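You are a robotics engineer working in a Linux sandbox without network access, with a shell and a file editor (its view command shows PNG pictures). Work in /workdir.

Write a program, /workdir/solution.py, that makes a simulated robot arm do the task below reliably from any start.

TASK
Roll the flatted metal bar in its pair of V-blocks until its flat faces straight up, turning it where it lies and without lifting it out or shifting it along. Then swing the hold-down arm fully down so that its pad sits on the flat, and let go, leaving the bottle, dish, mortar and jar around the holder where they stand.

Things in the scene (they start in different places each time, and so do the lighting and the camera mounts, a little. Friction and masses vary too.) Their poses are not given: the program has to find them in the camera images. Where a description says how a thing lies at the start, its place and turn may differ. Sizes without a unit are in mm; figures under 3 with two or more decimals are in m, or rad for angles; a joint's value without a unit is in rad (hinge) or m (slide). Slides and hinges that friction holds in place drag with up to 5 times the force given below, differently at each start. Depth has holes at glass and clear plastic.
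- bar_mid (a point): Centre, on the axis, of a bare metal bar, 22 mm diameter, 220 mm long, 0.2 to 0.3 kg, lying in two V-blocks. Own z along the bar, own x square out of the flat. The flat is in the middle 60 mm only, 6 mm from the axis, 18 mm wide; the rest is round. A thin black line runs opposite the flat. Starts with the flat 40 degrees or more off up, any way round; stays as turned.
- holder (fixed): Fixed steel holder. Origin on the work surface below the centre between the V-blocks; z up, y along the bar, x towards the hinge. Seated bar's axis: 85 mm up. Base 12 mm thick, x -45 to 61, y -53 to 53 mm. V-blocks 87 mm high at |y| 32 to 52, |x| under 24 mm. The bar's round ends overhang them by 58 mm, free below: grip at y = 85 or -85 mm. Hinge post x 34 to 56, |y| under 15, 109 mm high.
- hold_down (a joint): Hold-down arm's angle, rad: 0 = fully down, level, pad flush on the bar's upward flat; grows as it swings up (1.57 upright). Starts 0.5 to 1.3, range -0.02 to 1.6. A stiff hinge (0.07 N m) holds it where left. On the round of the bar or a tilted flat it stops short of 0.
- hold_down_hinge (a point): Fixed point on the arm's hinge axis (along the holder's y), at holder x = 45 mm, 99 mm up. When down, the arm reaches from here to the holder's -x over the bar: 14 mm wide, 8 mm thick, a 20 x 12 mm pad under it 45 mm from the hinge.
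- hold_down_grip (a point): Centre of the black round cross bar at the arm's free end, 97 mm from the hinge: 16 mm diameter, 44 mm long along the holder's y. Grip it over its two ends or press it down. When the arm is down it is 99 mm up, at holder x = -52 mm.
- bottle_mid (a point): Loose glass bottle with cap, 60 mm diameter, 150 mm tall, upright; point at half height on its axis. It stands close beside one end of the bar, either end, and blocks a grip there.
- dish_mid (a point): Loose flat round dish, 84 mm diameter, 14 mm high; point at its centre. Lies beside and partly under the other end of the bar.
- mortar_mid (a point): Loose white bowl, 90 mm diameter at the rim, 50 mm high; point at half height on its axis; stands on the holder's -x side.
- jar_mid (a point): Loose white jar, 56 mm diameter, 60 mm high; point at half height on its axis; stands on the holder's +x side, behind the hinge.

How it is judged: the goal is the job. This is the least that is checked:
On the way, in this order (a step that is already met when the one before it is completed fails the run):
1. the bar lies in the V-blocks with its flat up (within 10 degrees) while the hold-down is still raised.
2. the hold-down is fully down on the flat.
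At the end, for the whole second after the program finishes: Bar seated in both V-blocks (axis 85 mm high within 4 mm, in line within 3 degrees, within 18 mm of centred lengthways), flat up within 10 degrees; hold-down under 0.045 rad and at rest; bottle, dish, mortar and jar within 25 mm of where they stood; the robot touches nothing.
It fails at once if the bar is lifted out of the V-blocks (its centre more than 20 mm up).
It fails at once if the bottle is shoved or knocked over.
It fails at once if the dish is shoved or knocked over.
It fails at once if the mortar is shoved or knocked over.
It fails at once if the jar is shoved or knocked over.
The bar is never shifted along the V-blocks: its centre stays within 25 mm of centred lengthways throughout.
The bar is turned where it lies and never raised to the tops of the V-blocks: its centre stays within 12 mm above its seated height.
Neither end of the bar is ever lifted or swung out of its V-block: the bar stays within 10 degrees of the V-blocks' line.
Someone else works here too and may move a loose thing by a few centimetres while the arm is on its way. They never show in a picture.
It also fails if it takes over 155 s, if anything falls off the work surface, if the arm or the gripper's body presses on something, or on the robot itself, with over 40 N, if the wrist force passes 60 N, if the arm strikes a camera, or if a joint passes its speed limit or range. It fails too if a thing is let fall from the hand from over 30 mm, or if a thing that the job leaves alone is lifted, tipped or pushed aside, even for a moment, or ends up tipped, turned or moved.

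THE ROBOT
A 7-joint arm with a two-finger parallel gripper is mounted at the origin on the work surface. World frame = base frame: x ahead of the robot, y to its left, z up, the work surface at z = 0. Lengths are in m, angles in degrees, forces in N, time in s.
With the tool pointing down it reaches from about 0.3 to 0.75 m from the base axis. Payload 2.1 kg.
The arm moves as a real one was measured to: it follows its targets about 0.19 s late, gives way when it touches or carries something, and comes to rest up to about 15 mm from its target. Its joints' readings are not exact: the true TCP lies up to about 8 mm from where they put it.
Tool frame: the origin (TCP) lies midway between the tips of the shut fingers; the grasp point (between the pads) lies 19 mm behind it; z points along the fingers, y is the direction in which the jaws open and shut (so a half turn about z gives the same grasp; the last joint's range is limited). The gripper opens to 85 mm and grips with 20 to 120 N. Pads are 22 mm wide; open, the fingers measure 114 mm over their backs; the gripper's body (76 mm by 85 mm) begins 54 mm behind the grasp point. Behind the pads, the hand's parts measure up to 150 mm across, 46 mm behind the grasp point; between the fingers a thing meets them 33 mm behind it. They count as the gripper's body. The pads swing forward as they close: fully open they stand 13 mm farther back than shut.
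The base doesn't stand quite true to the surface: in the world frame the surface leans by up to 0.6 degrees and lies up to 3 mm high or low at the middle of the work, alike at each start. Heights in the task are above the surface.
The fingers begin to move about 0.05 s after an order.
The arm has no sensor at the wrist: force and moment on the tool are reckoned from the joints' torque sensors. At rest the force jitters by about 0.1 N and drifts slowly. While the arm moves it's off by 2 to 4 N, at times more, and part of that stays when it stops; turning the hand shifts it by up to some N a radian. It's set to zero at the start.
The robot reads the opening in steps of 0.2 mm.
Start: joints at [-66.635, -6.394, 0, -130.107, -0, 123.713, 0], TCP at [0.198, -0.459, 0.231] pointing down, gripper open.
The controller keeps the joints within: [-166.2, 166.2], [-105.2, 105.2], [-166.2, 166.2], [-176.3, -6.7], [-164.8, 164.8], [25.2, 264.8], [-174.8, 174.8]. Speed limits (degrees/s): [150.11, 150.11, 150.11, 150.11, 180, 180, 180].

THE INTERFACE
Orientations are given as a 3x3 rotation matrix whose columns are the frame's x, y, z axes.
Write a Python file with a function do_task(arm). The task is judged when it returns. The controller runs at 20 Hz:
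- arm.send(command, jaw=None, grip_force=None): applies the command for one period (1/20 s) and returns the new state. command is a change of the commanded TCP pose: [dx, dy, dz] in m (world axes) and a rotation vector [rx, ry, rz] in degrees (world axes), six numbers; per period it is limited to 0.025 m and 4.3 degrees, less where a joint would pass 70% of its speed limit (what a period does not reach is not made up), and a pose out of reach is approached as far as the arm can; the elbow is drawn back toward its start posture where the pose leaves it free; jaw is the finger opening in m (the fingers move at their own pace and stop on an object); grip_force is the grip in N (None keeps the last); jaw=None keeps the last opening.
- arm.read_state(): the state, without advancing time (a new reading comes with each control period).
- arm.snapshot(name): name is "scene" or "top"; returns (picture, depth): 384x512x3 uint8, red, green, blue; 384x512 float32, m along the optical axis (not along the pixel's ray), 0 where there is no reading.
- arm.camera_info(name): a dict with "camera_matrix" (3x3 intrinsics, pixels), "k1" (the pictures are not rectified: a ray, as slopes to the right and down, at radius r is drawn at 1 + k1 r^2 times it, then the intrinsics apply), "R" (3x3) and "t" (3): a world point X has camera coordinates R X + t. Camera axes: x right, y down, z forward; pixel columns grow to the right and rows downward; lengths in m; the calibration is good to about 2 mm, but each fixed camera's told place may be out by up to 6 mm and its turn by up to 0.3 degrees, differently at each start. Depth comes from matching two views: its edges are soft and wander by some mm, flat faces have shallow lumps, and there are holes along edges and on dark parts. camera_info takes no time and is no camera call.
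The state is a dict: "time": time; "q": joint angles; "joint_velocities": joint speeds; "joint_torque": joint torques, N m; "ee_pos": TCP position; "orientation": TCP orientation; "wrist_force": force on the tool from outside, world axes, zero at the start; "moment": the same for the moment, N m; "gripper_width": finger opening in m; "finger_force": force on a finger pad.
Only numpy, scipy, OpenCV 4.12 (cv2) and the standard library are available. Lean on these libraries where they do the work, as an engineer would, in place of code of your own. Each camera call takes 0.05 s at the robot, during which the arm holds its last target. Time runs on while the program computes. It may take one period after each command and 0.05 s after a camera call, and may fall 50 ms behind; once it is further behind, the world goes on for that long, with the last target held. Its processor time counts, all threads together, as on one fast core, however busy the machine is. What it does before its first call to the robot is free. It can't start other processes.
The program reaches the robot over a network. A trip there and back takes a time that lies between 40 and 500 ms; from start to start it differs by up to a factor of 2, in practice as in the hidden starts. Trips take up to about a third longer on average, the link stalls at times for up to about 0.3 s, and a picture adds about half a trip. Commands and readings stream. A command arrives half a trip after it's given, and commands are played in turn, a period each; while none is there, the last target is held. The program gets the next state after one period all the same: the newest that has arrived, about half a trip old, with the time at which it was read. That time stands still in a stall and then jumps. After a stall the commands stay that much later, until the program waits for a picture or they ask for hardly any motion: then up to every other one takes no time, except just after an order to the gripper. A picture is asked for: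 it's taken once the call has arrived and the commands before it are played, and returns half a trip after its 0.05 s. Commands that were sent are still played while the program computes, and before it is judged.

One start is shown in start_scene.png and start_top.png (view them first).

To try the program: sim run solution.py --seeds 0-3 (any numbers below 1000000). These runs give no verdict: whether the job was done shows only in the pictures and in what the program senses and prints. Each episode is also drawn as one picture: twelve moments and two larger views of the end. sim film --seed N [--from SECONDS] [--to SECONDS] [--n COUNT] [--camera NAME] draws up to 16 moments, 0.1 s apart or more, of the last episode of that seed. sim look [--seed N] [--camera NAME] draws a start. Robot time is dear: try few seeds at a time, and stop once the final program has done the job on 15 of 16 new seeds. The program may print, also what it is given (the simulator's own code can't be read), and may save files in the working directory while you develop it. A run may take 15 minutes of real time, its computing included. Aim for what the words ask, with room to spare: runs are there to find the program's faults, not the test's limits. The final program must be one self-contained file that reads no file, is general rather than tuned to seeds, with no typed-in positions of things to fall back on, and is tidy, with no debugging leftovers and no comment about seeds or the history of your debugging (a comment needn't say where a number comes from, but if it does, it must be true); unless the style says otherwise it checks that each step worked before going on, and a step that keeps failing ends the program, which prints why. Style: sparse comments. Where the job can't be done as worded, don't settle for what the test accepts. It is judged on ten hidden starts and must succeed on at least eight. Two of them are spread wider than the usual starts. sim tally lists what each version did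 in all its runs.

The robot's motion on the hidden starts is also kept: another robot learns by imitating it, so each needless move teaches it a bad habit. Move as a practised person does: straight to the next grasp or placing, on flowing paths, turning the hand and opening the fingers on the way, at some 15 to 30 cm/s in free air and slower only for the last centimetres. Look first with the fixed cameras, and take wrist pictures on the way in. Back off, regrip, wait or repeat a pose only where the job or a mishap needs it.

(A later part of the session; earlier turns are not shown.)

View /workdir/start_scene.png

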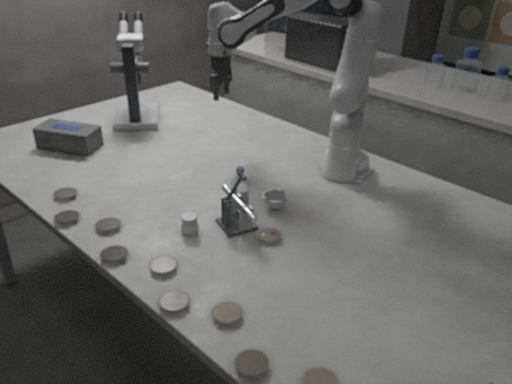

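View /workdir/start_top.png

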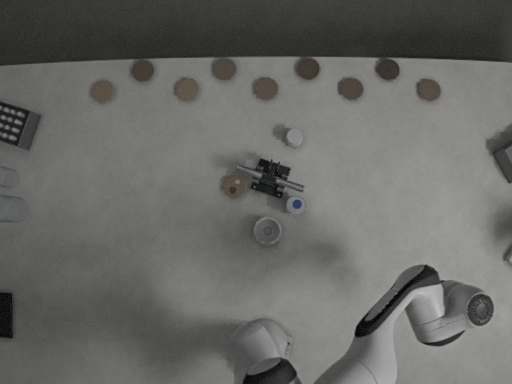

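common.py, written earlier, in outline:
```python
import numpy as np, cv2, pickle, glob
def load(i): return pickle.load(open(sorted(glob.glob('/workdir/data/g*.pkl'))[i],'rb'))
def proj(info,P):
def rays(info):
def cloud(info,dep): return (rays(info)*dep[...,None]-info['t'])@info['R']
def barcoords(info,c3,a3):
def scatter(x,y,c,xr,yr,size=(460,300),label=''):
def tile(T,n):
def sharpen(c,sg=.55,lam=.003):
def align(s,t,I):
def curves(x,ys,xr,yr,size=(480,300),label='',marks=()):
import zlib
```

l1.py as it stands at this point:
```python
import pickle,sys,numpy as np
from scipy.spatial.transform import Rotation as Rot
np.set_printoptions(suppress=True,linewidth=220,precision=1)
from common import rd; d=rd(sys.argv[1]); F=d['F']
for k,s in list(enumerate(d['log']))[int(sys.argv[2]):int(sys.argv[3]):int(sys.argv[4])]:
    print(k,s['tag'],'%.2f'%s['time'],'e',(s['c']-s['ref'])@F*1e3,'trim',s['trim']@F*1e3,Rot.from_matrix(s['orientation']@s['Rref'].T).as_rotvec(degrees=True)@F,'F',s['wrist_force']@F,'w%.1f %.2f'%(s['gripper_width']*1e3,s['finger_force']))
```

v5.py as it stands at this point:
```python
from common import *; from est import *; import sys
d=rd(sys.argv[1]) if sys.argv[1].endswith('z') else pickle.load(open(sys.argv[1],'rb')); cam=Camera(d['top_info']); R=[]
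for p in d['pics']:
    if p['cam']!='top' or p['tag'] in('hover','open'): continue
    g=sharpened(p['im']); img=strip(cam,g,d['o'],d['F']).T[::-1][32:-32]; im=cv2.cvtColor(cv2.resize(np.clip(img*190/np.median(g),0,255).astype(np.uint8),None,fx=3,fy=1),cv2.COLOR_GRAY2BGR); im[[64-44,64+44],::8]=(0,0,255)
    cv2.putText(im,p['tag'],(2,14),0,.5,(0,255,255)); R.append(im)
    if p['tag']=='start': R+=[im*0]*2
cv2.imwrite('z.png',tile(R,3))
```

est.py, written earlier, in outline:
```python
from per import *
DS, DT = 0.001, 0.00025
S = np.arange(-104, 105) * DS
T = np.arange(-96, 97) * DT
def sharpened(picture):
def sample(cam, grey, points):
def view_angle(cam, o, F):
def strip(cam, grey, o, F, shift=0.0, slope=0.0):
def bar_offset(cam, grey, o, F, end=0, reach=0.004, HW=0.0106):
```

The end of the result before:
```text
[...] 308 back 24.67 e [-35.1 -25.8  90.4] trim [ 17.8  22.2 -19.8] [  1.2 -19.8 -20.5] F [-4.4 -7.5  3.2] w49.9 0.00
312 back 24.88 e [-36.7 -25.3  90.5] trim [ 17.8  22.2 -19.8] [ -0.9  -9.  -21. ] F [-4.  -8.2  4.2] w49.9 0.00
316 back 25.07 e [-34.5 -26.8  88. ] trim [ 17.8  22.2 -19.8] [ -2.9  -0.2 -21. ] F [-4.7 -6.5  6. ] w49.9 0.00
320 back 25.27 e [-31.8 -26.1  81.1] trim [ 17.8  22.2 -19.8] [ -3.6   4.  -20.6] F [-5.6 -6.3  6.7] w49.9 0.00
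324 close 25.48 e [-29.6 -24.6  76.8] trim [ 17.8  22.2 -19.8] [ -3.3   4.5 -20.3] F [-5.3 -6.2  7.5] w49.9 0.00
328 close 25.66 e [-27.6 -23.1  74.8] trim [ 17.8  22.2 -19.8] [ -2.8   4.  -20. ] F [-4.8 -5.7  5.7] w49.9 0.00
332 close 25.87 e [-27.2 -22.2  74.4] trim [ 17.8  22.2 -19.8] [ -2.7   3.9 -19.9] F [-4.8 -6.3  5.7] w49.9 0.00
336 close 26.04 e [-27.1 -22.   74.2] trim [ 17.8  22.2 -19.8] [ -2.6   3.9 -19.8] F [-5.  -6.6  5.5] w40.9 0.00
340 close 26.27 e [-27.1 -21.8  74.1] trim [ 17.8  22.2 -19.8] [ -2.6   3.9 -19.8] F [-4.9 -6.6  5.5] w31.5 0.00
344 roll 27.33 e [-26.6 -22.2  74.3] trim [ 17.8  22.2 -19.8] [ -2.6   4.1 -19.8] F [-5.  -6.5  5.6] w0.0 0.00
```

```bash
cd /workdir; python3 - <<'E'
from common import *
np.set_printoptions(suppress=True,linewidth=200,precision=2)
d=rd('data/e3_532.z')
for s in d['log'][50:105:3]: print(np.degrees(s['qm']).round(),s['q'].round(),s['ref'],s['p'])
E
python3 l1.py data/e3_445.z 95 138 5;  python3 l1.py data/e3_445.z 143 158 1; python3 l1.py data/e3_445.z 158 350 4; python3 v5.py data/e3_445.z
```

View /workdir/z.png

```text
[ -28.   -6.   19. -123.    8.  104.  -27.] [ -42.  -21.   11. -138.    7.  112.  -21.] [ 0.45 -0.04  0.28] [ 0.48 -0.02  0.26]
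[ -25.   -0.   21. -117.    6.  101.  -28.] [ -38.  -19.   13. -136.    8.  110.  -23.] [ 0.47 -0.01  0.27] [0.5  0.01 0.26]
[ -21.    6.   22. -110.    4.   98.  -29.] [ -35.  -16.   15. -133.    9.  109.  -24.] [0.49 0.02 0.27] [0.52 0.05 0.25]
[ -17.   13.   23. -103.    2.   93.  -31.] [ -31.  -12.   17. -128.    9.  106.  -25.] [0.51 0.06 0.26] [0.53 0.08 0.24]
[-13.  21.  23. -94.  -1.  88. -33.] [ -28.   -7.   18. -124.    8.  104.  -27.] [0.53 0.08 0.25] [0.55 0.1  0.23]
[ -8.  29.  23. -85.  -5.  83. -35.] [ -24.   -1.   20. -118.    7.  101.  -28.] [0.55 0.11 0.24] [0.56 0.12 0.22]
[ -3.  37.  21. -74.  -8.  76. -39.] [ -21.    4.   21. -112.    5.   98.  -29.] [0.56 0.13 0.23] [0.57 0.14 0.2 ]
[  3.  45.  20. -62. -11.  69. -44.] [ -17.   12.   22. -103.    2.   94.  -31.] [0.57 0.15 0.21] [0.58 0.16 0.19]
[  9.  55.  17. -49. -14.  62. -51.] [-13.  20.  22. -95.  -0.  89. -33.] [0.57 0.16 0.2 ] [0.59 0.17 0.17]
[ 17.  68.  12. -27. -17.  51. -60.] [ -8.  28.  22. -84.  -4.  83. -36.] [0.58 0.17 0.18] [0.58 0.17 0.14]
[ 22.  83. -13.  -3.  -1.  40. -71.] [ -3.  36.  21. -74.  -7.  76. -40.] [0.58 0.17 0.16] [0.58 0.15 0.16]
[ 37.  49. -17. -73.  -2.  73. -73.] [  2.  45.  20. -65. -10.  68. -45.] [0.58 0.17 0.15] [0.56 0.16 0.16]
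[ 33.  61. -18. -51.  -4.  63. -78.] [  8.  55.  18. -56. -13.  61. -49.] [0.58 0.17 0.13] [0.56 0.15 0.13]
[ 48.  48. -24. -79.  -2.  73. -79.] [ 12.  63.  14. -47. -15.  58. -54.] [0.58 0.17 0.13] [0.57 0.17 0.12]
[ 46.  45. -25. -90.  -3.  81. -82.] [ 13.  64.  15. -40. -19.  58. -56.] [0.58 0.17 0.12] [0.57 0.17 0.09]
[  9. 134. -24.  87.   2.   1. -87.] [ 13.  60.  13. -40. -18.  55. -57.] [0.58 0.17 0.12] [0.6  0.17 0.07]
[ 34.  73. -25. -34.  -1.  56. -84.] [ 14.  58.  12. -41. -17.  54. -59.] [0.58 0.17 0.12] [0.57 0.16 0.11]
[ 39.  62. -24. -57.  -2.  66. -83.] [ 14.  57.  11. -45. -17.  56. -60.] [0.58 0.17 0.12] [0.53 0.15 0.12]
[ 27.  87. -23.  -6.  -2.  43. -85.] [ 17.  55.   3. -53. -11.  54. -64.] [0.6  0.18 0.12] [0.54 0.15 0.12]
95 fly 6.21 e [-7.4 -7.1 30. ] trim [0. 0. 0.] [-3.1  4.8  0.3] F [-1.9 -1.6  2.1] w49.9 0.00
100 hover 6.46 e [-2.5 -3.   8.6] trim [0. 0. 0.] [-1.   2.1  0.1] F [-1.6 -3.6  3.6] w49.9 0.00
105 in 7.56 e [ 0.4 -2.9 -1.9] trim [-0.2  0.3  0.3] [ 0.   0.2 -0.1] F [-1.2 -2.   2.6] w49.9 0.00
110 in 7.81 e [ -9.7 -15.1   5.7] trim [-0.4  0.8  0.9] [ 0.   0.2 -0.1] F [-1.2 -2.   2.7] w49.9 0.00
115 in 8.06 e [-21.6 -29.5  14.6] trim [-0.6  1.3  1.4] [ 0.   0.2 -0.1] F [-1.2 -2.   2.6] w49.9 0.00
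120 in 8.32 e [-27.5 -37.   22.7] trim [-0.9  1.7  1.6] [ 0.1 -0.2 -0.3] F [-2.7 -5.6  2.4] w49.9 0.00
125 in 8.55 e [-18.  -24.2  16.6] trim [-1.4  1.8  1.2] [ 0.1 -0.2 -0.2] F [-1.6 -5.   3.3] w49.9 0.00
130 in 8.82 e [-5.3 -7.7  6.1] trim [-1.6  1.8  0.9] [ 0.  -0.  -0.1] F [-2.5 -3.5  0.6] w49.9 0.00
135 close 9.92 e [ 2.3  0.1 -1.1] trim [-1.8  1.7  0.7] [ 0.2  0.2 -0.3] F [-2.9 -1.8  1.2] w49.9 0.00
143 close 10.32 e [ 2.3  0.2 -1.1] trim [-1.8  1.7  0.7] [ 0.2  0.2 -0.3] F [-3.  -1.8  1. ] w49.9 0.00
144 close 10.35 e [ 2.3  0.2 -1.1] trim [-1.8  1.7  0.7] [ 0.2  0.2 -0.3] F [-3.  -1.7  1.1] w49.9 0.00
145 close 10.42 e [ 2.3  0.2 -1.1] trim [-1.8  1.7  0.7] [ 0.2  0.2 -0.3] F [-3.  -1.7  1.2] w49.9 0.00
146 close 10.45 e [ 2.3  0.2 -1.1] trim [-1.8  1.7  0.7] [ 0.2  0.2 -0.3] F [-2.9 -1.7  1.1] w46.5 0.00
147 close 10.51 e [ 2.3  0.2 -1.1] trim [-1.8  1.7  0.7] [ 0.2  0.2 -0.3] F [-3.  -1.7  1.1] w42.1 0.00
148 close 10.57 e [ 2.3  0.2 -1.1] trim [-1.8  1.7  0.7] [ 0.2  0.2 -0.3] F [-2.9 -1.7  1. ] w39.5 0.00
149 close 10.61 e [ 2.3  0.2 -1.1] trim [-1.8  1.7  0.7] [ 0.2  0.2 -0.3] F [-2.9 -1.7  1.2] w38.1 0.00
150 close 10.66 e [ 2.3  0.2 -1.1] trim [-1.8  1.7  0.7] [ 0.2  0.2 -0.3] F [-2.9 -1.8  1.2] w36.1 0.00
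151 close 10.71 e [ 2.3  0.2 -1.1] trim [-1.8  1.7  0.7] [ 0.2  0.2 -0.3] F [-2.9 -1.8  1.1] w34.0 0.00
152 close 10.73 e [ 2.3  0.2 -1.1] trim [-1.8  1.7  0.7] [ 0.2  0.2 -0.3] F [-2.8 -1.9  1.1] w32.5 0.00
153 close 10.81 e [ 2.3  0.2 -1. ] trim [-1.8  1.7  0.7] [ 0.2  0.2 -0.4] F [-2.9 -1.9  1.1] w30.1 0.00
154 close 10.84 e [ 2.3  0.2 -1. ] trim [-1.8  1.7  0.7] [ 0.2  0.2 -0.4] F [-2.9 -1.8  1.1] w28.2 0.00
155 roll 11.93 e [ 0.5  0.7 -2. ] trim [-1.8  1.7 -3.3] [ 0.3  0.3 -0.4] F [-1.2 -2.3 -0.9] w20.7 58.07
156 roll 11.93 e [ 0.5  0.7 -2. ] trim [-1.8  1.7 -3.3] [ 0.3  0.1 -0.4] F [-1.2 -2.3 -0.9] w20.7 58.07
157 roll 12.03 e [ 0.5  0.7 -2. ] trim [-1.8  1.7 -3.3] [ 0.3 -0.6 -0.4] F [-1.2 -2.3 -0.8] w20.7 58.07
158 roll 12.08 e [ 0.5  0.7 -2. ] trim [-1.8  1.6 -3.3] [ 0.3 -1.6 -0.4] F [-1.3 -2.3 -0.8] w20.7 58.07
162 roll 12.28 e [ 0.5  0.7 -2. ] trim [-1.8  1.6 -3.3] [ 0.3 -7.2 -0.4] F [-1.2 -2.3 -0.9] w20.7 58.07
166 roll 12.46 e [ 0.5  0.7 -2. ] trim [-1.8  1.5 -3.3] [  0.3 -12.9  -0.4] F [-1.3 -2.3 -0.9] w20.7 58.07
170 roll 12.68 e [ 0.6  0.6 -2.4] trim [-1.8  1.4 -3.3] [  0.1 -16.2  -0.4] F [ 0.2 -1.5  3. ] w20.7 57.97
174 roll 12.88 e [ 0.7  0.2 -2.3] trim [-1.8  1.3 -3.3] [  0.1 -10.9  -0.2] F [ 1.3 -1.   0.9] w20.7 58.01
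178 roll 13.94 e [ 1.  -0.1 -2.4] trim [-1.8  1.3 -3.3] [-0.2 -0.6  0. ] F [ 0.1 -3.4  2.8] w20.7 58.21
182 roll 14.15 e [ 1.1 -0.1 -2.4] trim [-1.8  1.3 -3.3] [-0.2 -5.8  0. ] F [ 0.1 -3.4  2.8] w20.7 58.21
186 roll 14.35 e [ 1.  -0.1 -2.4] trim [-1.8  1.3 -3.3] [ -0.2 -11.5   0. ] F [ 0.2 -3.4  2.8] w20.7 58.21
190 roll 14.55 e [ 0.9 -0.1 -2.5] trim [-1.8  1.4 -3.3] [ -0.1 -16.3  -0.1] F [ 1.5 -2.9  2.3] w20.7 58.05
194 roll 14.72 e [ 0.6 -1.3 -2.4] trim [-1.8  1.5 -3.3] [  0.  -13.3  -0.3] F [ 2.  -3.3 -0.5] w20.7 58.11
198 roll 15.78 e [ 1.  -0.3 -2.8] trim [-1.8  1.6 -3.3] [-0.   0.1 -0. ] F [ 0.5 -3.9  1.1] w20.7 58.22
202 roll 15.99 e [ 1.  -0.3 -2.8] trim [-1.8  1.6 -3.3] [-0.  -4.3 -0. ] F [ 0.4 -3.9  1.2] w20.7 58.22
206 roll 16.18 e [ 1.  -0.3 -2.8] trim [-1.8  1.7 -3.3] [ -0.  -10.1  -0. ] F [ 0.4 -3.9  1.2] w20.7 58.22
210 roll 16.39 e [ 0.9 -0.2 -2.8] trim [-1.8  1.7 -3.3] [  0.  -15.6  -0.1] F [ 1.4 -4.4  1.1] w20.7 58.18
214 roll 16.59 e [ 0.7  0.5 -2.7] trim [-1.8  1.7 -3.3] [ -0.1 -13.5  -0.3] F [ 0.3 -4.3 -0.1] w20.7 58.11
218 roll 17.64 e [ 0.6  2.4 -3.2] trim [-1.8  1.4 -3.3] [0.2 0.5 0.1] F [ 0.7 -3.4  0.1] w20.7 58.21
222 roll 17.85 e [ 0.6  2.3 -3.2] trim [-1.8  1.1 -3.3] [ 0.2 -2.8  0.1] F [ 0.6 -3.4 -0.1] w20.7 58.21
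226 roll 18.04 e [ 0.6  2.3 -3.2] trim [-1.8  0.8 -3.3] [ 0.2 -8.5  0.1] F [ 0.6 -3.5  0.1] w20.7 58.21
230 roll 18.24 e [ 0.6  2.3 -3.2] trim [-1.8  0.5 -3.3] [  0.2 -14.2   0.1] F [ 0.5 -3.5  0. ] w20.7 58.21
234 roll 18.45 e [ 0.1  1.1 -2.8] trim [-1.8  0.2 -3.3] [ -0.1 -15.1  -0.3] F [ 2.2 -3.8 -2.4] w20.7 58.01
238 roll 18.63 e [ 0.   0.6 -2.9] trim [-1.8  0.1 -3.3] [-0.2 -9.9 -0.2] F [ 0.8 -3.3 -1.4] w20.7 57.99
242 roll 19.70 e [-0.3  0.4 -3.4] trim [-1.8  0.1 -3.3] [ 0.4 -1.3 -0.1] F [ 1.3 -3.6 -2.5] w20.7 58.14
246 roll 19.88 e [-0.3  0.4 -3.4] trim [-1.8  0.  -3.3] [ 0.4 -6.9 -0.1] F [ 1.2 -3.6 -2.5] w20.7 58.14
250 roll 20.10 e [-0.3  0.3 -3.4] trim [-1.8 -0.  -3.3] [  0.4 -12.6  -0.2] F [ 1.2 -3.7 -2.5] w20.7 58.14
254 roll 20.28 e [-0.6  0.1 -3.1] trim [-1.8 -0.  -3.3] [  0.1 -16.2  -0.3] F [ 3.4 -2.8 -4.4] w20.7 57.93
258 roll 20.50 e [-0.9 -0.6 -2.9] trim [-1.8  0.  -3.3] [ -0.4 -10.9  -0.3] F [ 2.3 -3.1 -2.3] w20.7 58.03
262 release 21.54 e [-1.2 -0.4 -3.4] trim [-1.8  0.  -3.3] [0.4 0.8 0.1] F [-0.2 -2.9 -0.7] w20.7 58.08
266 back 22.57 e [ 1.3 -0.4 -2.1] trim [-1.9  0.   0.9] [ 0.5  0.4 -0.1] F [ 0.3 -2.6 -2.4] w49.9 0.00
270 back 22.77 e [ 1.2 -0.2 -2.1] trim [-2.2  0.1  1.3] [ 0.5  2.4 -0.1] F [ 0.6 -2.5 -2.5] w49.9 0.00
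274 back 22.98 e [ 1.2 -0.2 -2.1] trim [-2.4  0.1  1.7] [ 0.5  8.6 -0. ] F [ 0.5 -2.6 -2.4] w49.9 0.00
278 back 23.17 e [ 1.3 -0.1 -2.1] trim [-2.6  0.2  2. ] [ 0.5 18.4 -0. ] F [ 0.9 -2.4 -2.6] w49.9 0.00
282 back 23.37 e [ 0.5  0.  -1.7] trim [-2.8  0.2  2.4] [ 0.3 27.3 -0.1] F [ 0.6 -3.1 -3.3] w49.9 0.00
286 back 23.57 e [0.6 0.2 0.2] trim [-2.9  0.1  2.5] [ 0.4 32.2 -0. ] F [ 0.2 -2.6 -4.6] w49.9 0.00
290 back 23.76 e [1.6 1.  2.2] trim [-3.1  0.   2.3] [ 0.6 34.2  0. ] F [ 3.  -3.1 -2.7] w49.9 0.00
294 back 23.98 e [0.4 1.9 5.4] trim [-3.3 -0.3  1.5] [ 0.6 33.   0.1] F [ 0.4 -3.1 -3.1] w49.9 0.00
298 back 24.17 e [-1.1  1.7  6.6] trim [-3.2 -0.6  0.4] [ 0.5 33.4  0. ] F [ 1.6 -2.3 -1.1] w49.9 0.00
302 back 24.38 e [-2.3  0.2  6.4] trim [-2.8 -0.8 -0.8] [ 0.5 32.  -0.1] F [-0.1 -2.6 -0.7] w49.9 0.00
306 back 24.57 e [-2.9 -0.4  5.7] trim [-2.4 -0.7 -1.9] [ 0.3 27.6 -0.2] F [-0.7 -2.7  0.7] w49.9 0.00
310 back 24.77 e [-4.4  0.7  4.5] trim [-1.7 -0.8 -2.8] [ 0.2 19.1  0.1] F [ 0.2 -2.8  2.1] w49.9 0.00
314 back 24.96 e [-5.1  0.5  3.1] trim [-0.8 -0.9 -3.5] [0.4 9.8 0.2] F [ 0.7 -2.6  3.8] w49.9 0.00
318 back 25.16 e [-5.4 -0.5 -1.3] trim [ 0.2 -0.9 -3.5] [0.4 2.7 0. ] F [-1.9 -2.3  2.9] w49.9 0.00
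322 back 25.37 e [-4.7 -0.6 -4.8] trim [ 1.1 -0.7 -2.8] [ 0.3  0.  -0.1] F [-1.5 -1.9  3.8] w49.9 0.00
326 close 25.55 e [-4.  -0.6 -4.5] trim [ 1.1 -0.7 -2.8] [ 0.2 -0.2 -0. ] F [-2.1 -2.6  4.5] w49.9 0.00
330 close 25.77 e [-2.4 -1.  -3.7] trim [ 1.1 -0.7 -2.8] [ 0.2 -0.3 -0. ] F [-2.4 -2.8  3.1] w49.9 0.00
334 close 25.98 e [-1.6 -0.8 -3.3] trim [ 1.1 -0.7 -2.8] [ 0.2 -0.4  0. ] F [-2.6 -2.7  2.5] w49.4 0.00
338 close 26.18 e [-0.9 -0.1 -2.9] trim [ 1.1 -0.7 -2.8] [ 0.1 -0.5  0.1] F [-3.2 -3.2  2.2] w35.6 0.00
342 close 26.37 e [-0.9  0.3 -2.8] trim [ 1.1 -0.7 -2.8] [ 0.1 -0.5  0.2] F [-3.2 -3.   2. ] w28.0 0.00
346 roll 27.43 e [ 0.1 -0.1 -2.4] trim [ 1.1 -0.7 -6.8] [ 0.  -2.6  0.2] F [-4.5 -3.5  4.7] w20.5 58.40
```

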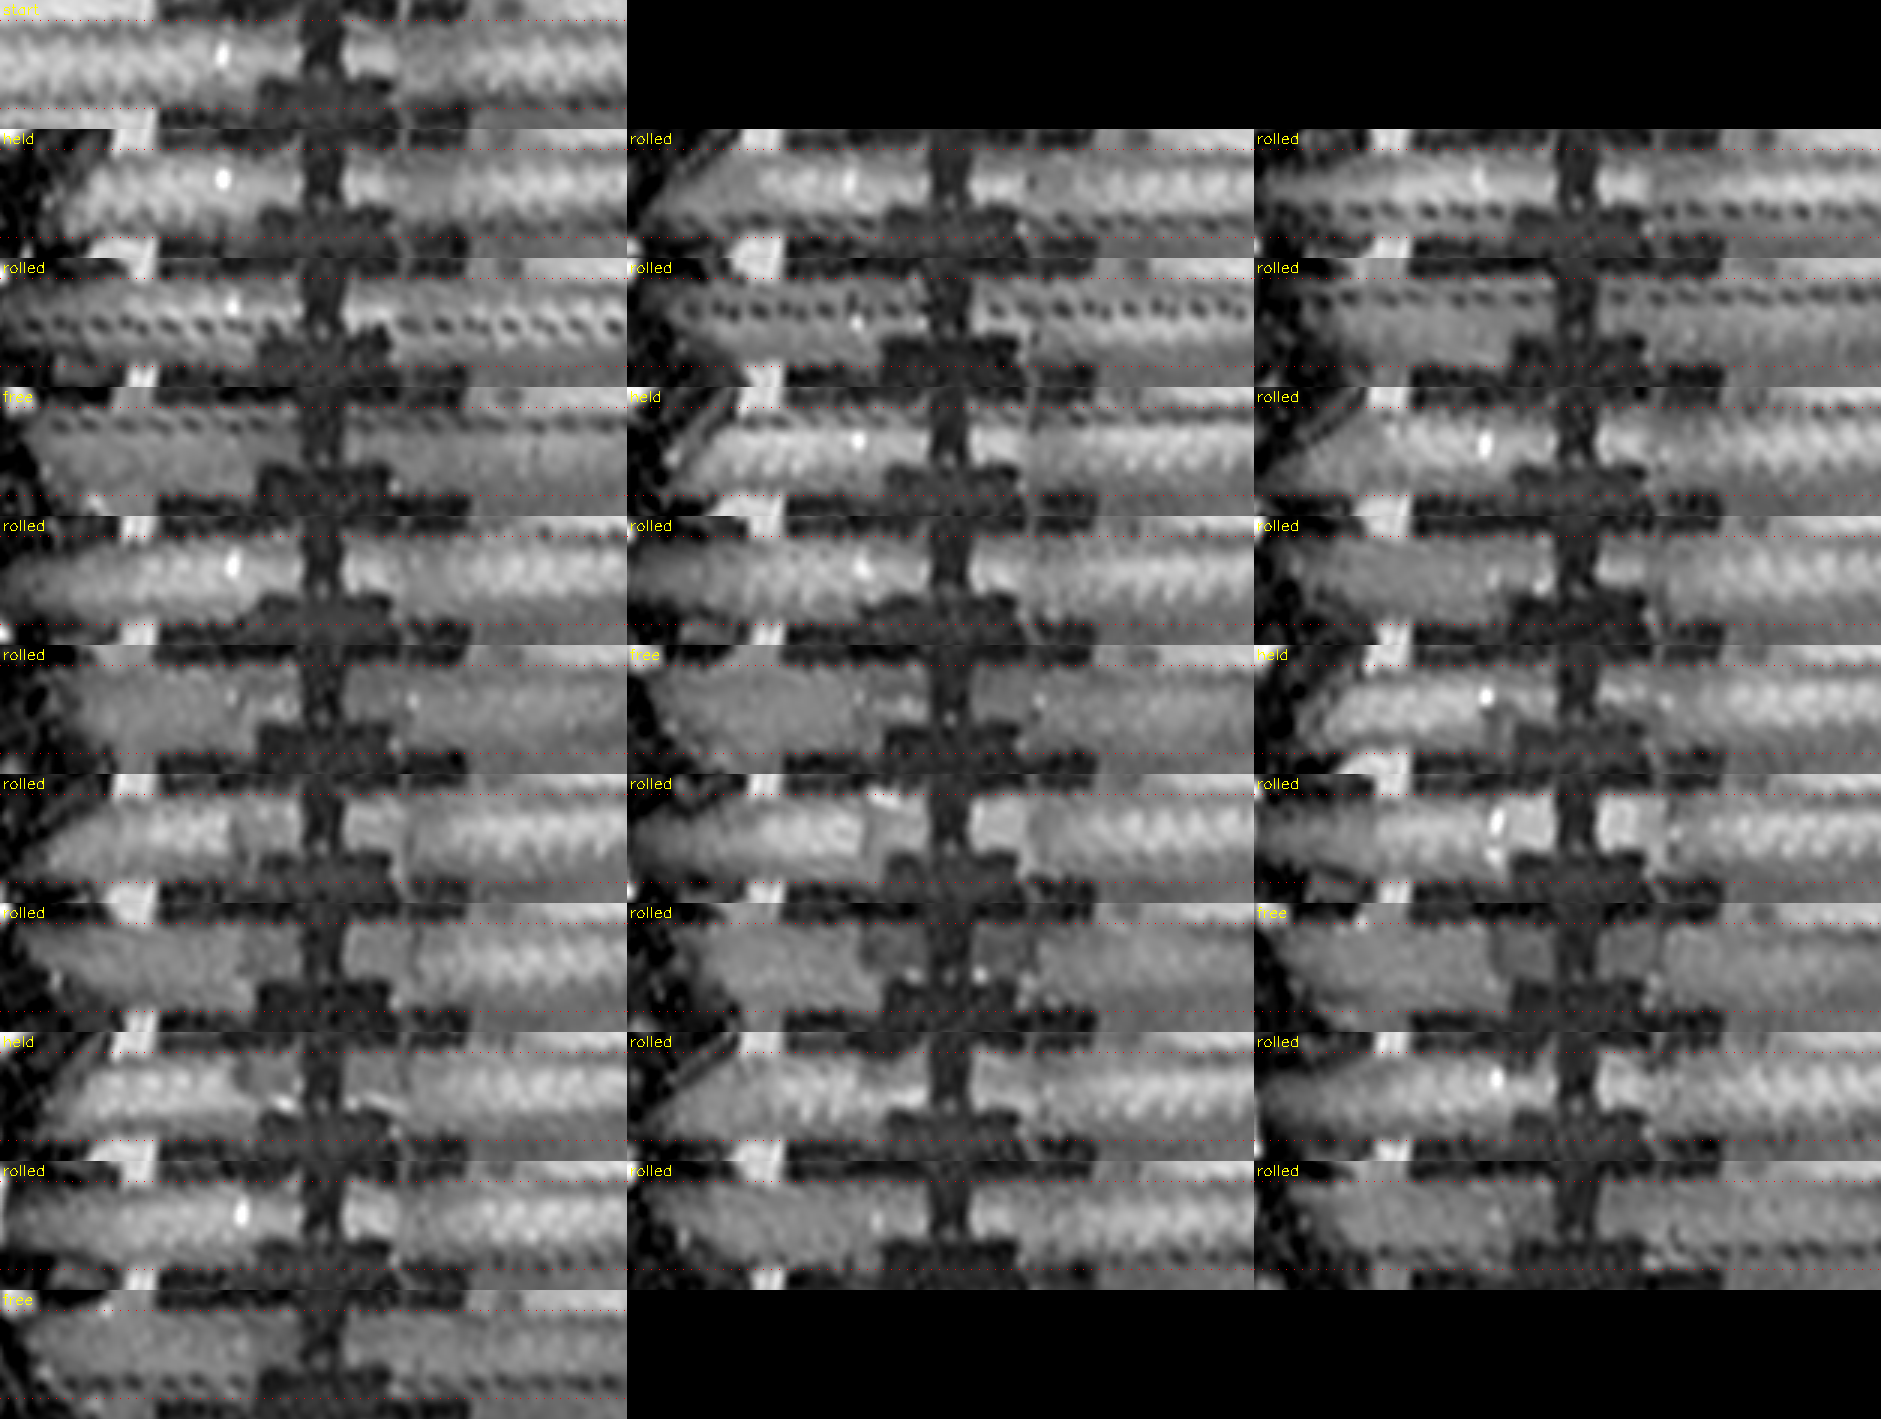

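```bash
cd /workdir; cat > ds.py <<'E'
from common import *; from est import *
import glob
def roll_of(R,F,end):
    y=F.T@R[:,1]*end; return np.degrees(np.arctan2(-y[2],y[0]))
def seqs(pat='data/e3_*.z'):
    for f in sorted(glob.glob(pat)):
        d=rd(f) if f.endswith('z') else pickle.load(open(f,'rb')); cam=Camera(d['top_info']); P=[p for p in d['pics'] if p['cam']=='top']
        if not any(.015<p['st']['gripper_width']<.025 for p in P): continue
        o,F,q,b,_=find_holder(cam,P[0]['im'],P[0]['dep']); o,F,_=base_fit(cam,sharpened(P[0]['im']),o,F)
        L=d['log']; cum=[0]; 
        rl=np.array([roll_of(s['orientation'],F,d['end']) for s in L]); 
        tot=0; last=None; out=[]; g=0
        for p in P:
            r=roll_of(p['st']['orientation'],F,d['end']); held=p['st']['gripper_width']<.025
            if held and last is None: g+=1; last=r
            if last is not None: tot+=r-last; last=r
            if not held: last=None
            out.append(dict(im=p['im'],tag=p['tag'],turn=tot,grip=g,held=held,st=p['st']))
        yield dict(name=f,cam=cam,o=o,F=F,q=q,end=d['end'],pics=out)
def starts():
    for i in range(12):
        d=load(i); cam=Camera(d['top_info']); o,F,q,b,_=find_holder(cam,*d['top'][0]); o,F,_=base_fit(cam,sharpened(d['top'][0][0]),o,F)
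        yield dict(name=str(i),cam=cam,o=o,F=F,q=q,end=0,pics=[dict(im=d['top'][0][0],tag='g%d'%i,turn=0,grip=0,held=False)])
E
cat > ln.py <<'E'
from est import *
def bar_pixels(cam,o,F):
    eye=(cam.origin-o)@F-UP*BAR_Z; rays=cam.rays@F
    flat=np.hypot(rays[...,0],rays[...,2])
    t=(eye[0]*rays[...,2]-eye[2]*rays[...,0])/-flat
    s=eye[1]-rays[...,1]*(eye[0]*rays[...,0]+eye[2]*rays[...,2])/flat**2
    return s,t
TT=np.arange(-110,111)*1e-4
def notch(grey,s,t,end):
    up,down=np.roll(grey,1,0),np.roll(grey,-1,0)
    dip=(np.minimum(up,down)-grey)/np.maximum(np.minimum(up,down),1)
    m=(abs(t)<.012)&(abs(s)>.033)&(abs(s)<.102)&(s*end<.06)
    w=np.exp(-.5*((t[m]-TT[:,None])/.0005)**2)
    return (w@np.clip(dip[m],-.1,.5))/(w.sum(1)+1)
E
cat > t5.py <<'E'
from ds import *; from ln import *
R=[]
for q in [*starts(),*seqs('data/s2*pkl'),*seqs()]:
    s,t=bar_pixels(q['cam'],q['o'],q['F'])
    for p in q['pics']:
        if p['tag'] in('hover','open','free') or (p['tag']=='held' and 's2' in q['name']): continue
        R.append(curves(TT*1e3,[notch(sharpened(p['im']),s,t,q['end'] if p['tag']!='start' else 0)],(-12,12),(-.15,.45),(240,200),'%s %.0f'%(p['tag'],p['turn'])))
cv2.imwrite('z.png',tile(R,8))
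E
python3 t5.py; python3 - <<'E'
import sys; sys.path.insert(0,'/workdir')
from common import *
for i in (0,5):
  d=load(i)
  for cam in('top','scene'):
    P=cloud(d[cam+'_info'],d[cam][0][1])[d[cam][0][1]>0]
    for sg in(1,-1):
      for z in (.08,.15,.25):
        m=(P[:,2]>z)&(P[:,0]>.36)&(P[:,0]<.95)&(P[:,1]*sg>.45)&(P[:,1]*sg<1)
        if m.sum()>10: Q=P[m]; k=np.argsort(Q[:,1]*sg)[5]; print(cam,sg,z,Q[k].round(2),Q[:,2].max().round(2))
E
```

View /workdir/z.png

```text
top 1 0.08 [0.72 0.79 0.08] 0.1
top -1 0.08 [ 0.61 -0.79  0.09] 0.1
scene -1 0.08 [ 0.6  -0.79  0.09] 0.1
top 1 0.08 [0.74 0.82 0.09] 0.09
top -1 0.08 [ 0.61 -0.79  0.08] 0.1
scene -1 0.08 [ 0.62 -0.79  0.1 ] 0.29
scene -1 0.15 [ 0.37 -0.93  0.29] 0.29
scene -1 0.25 [ 0.37 -0.93  0.29] 0.29
```

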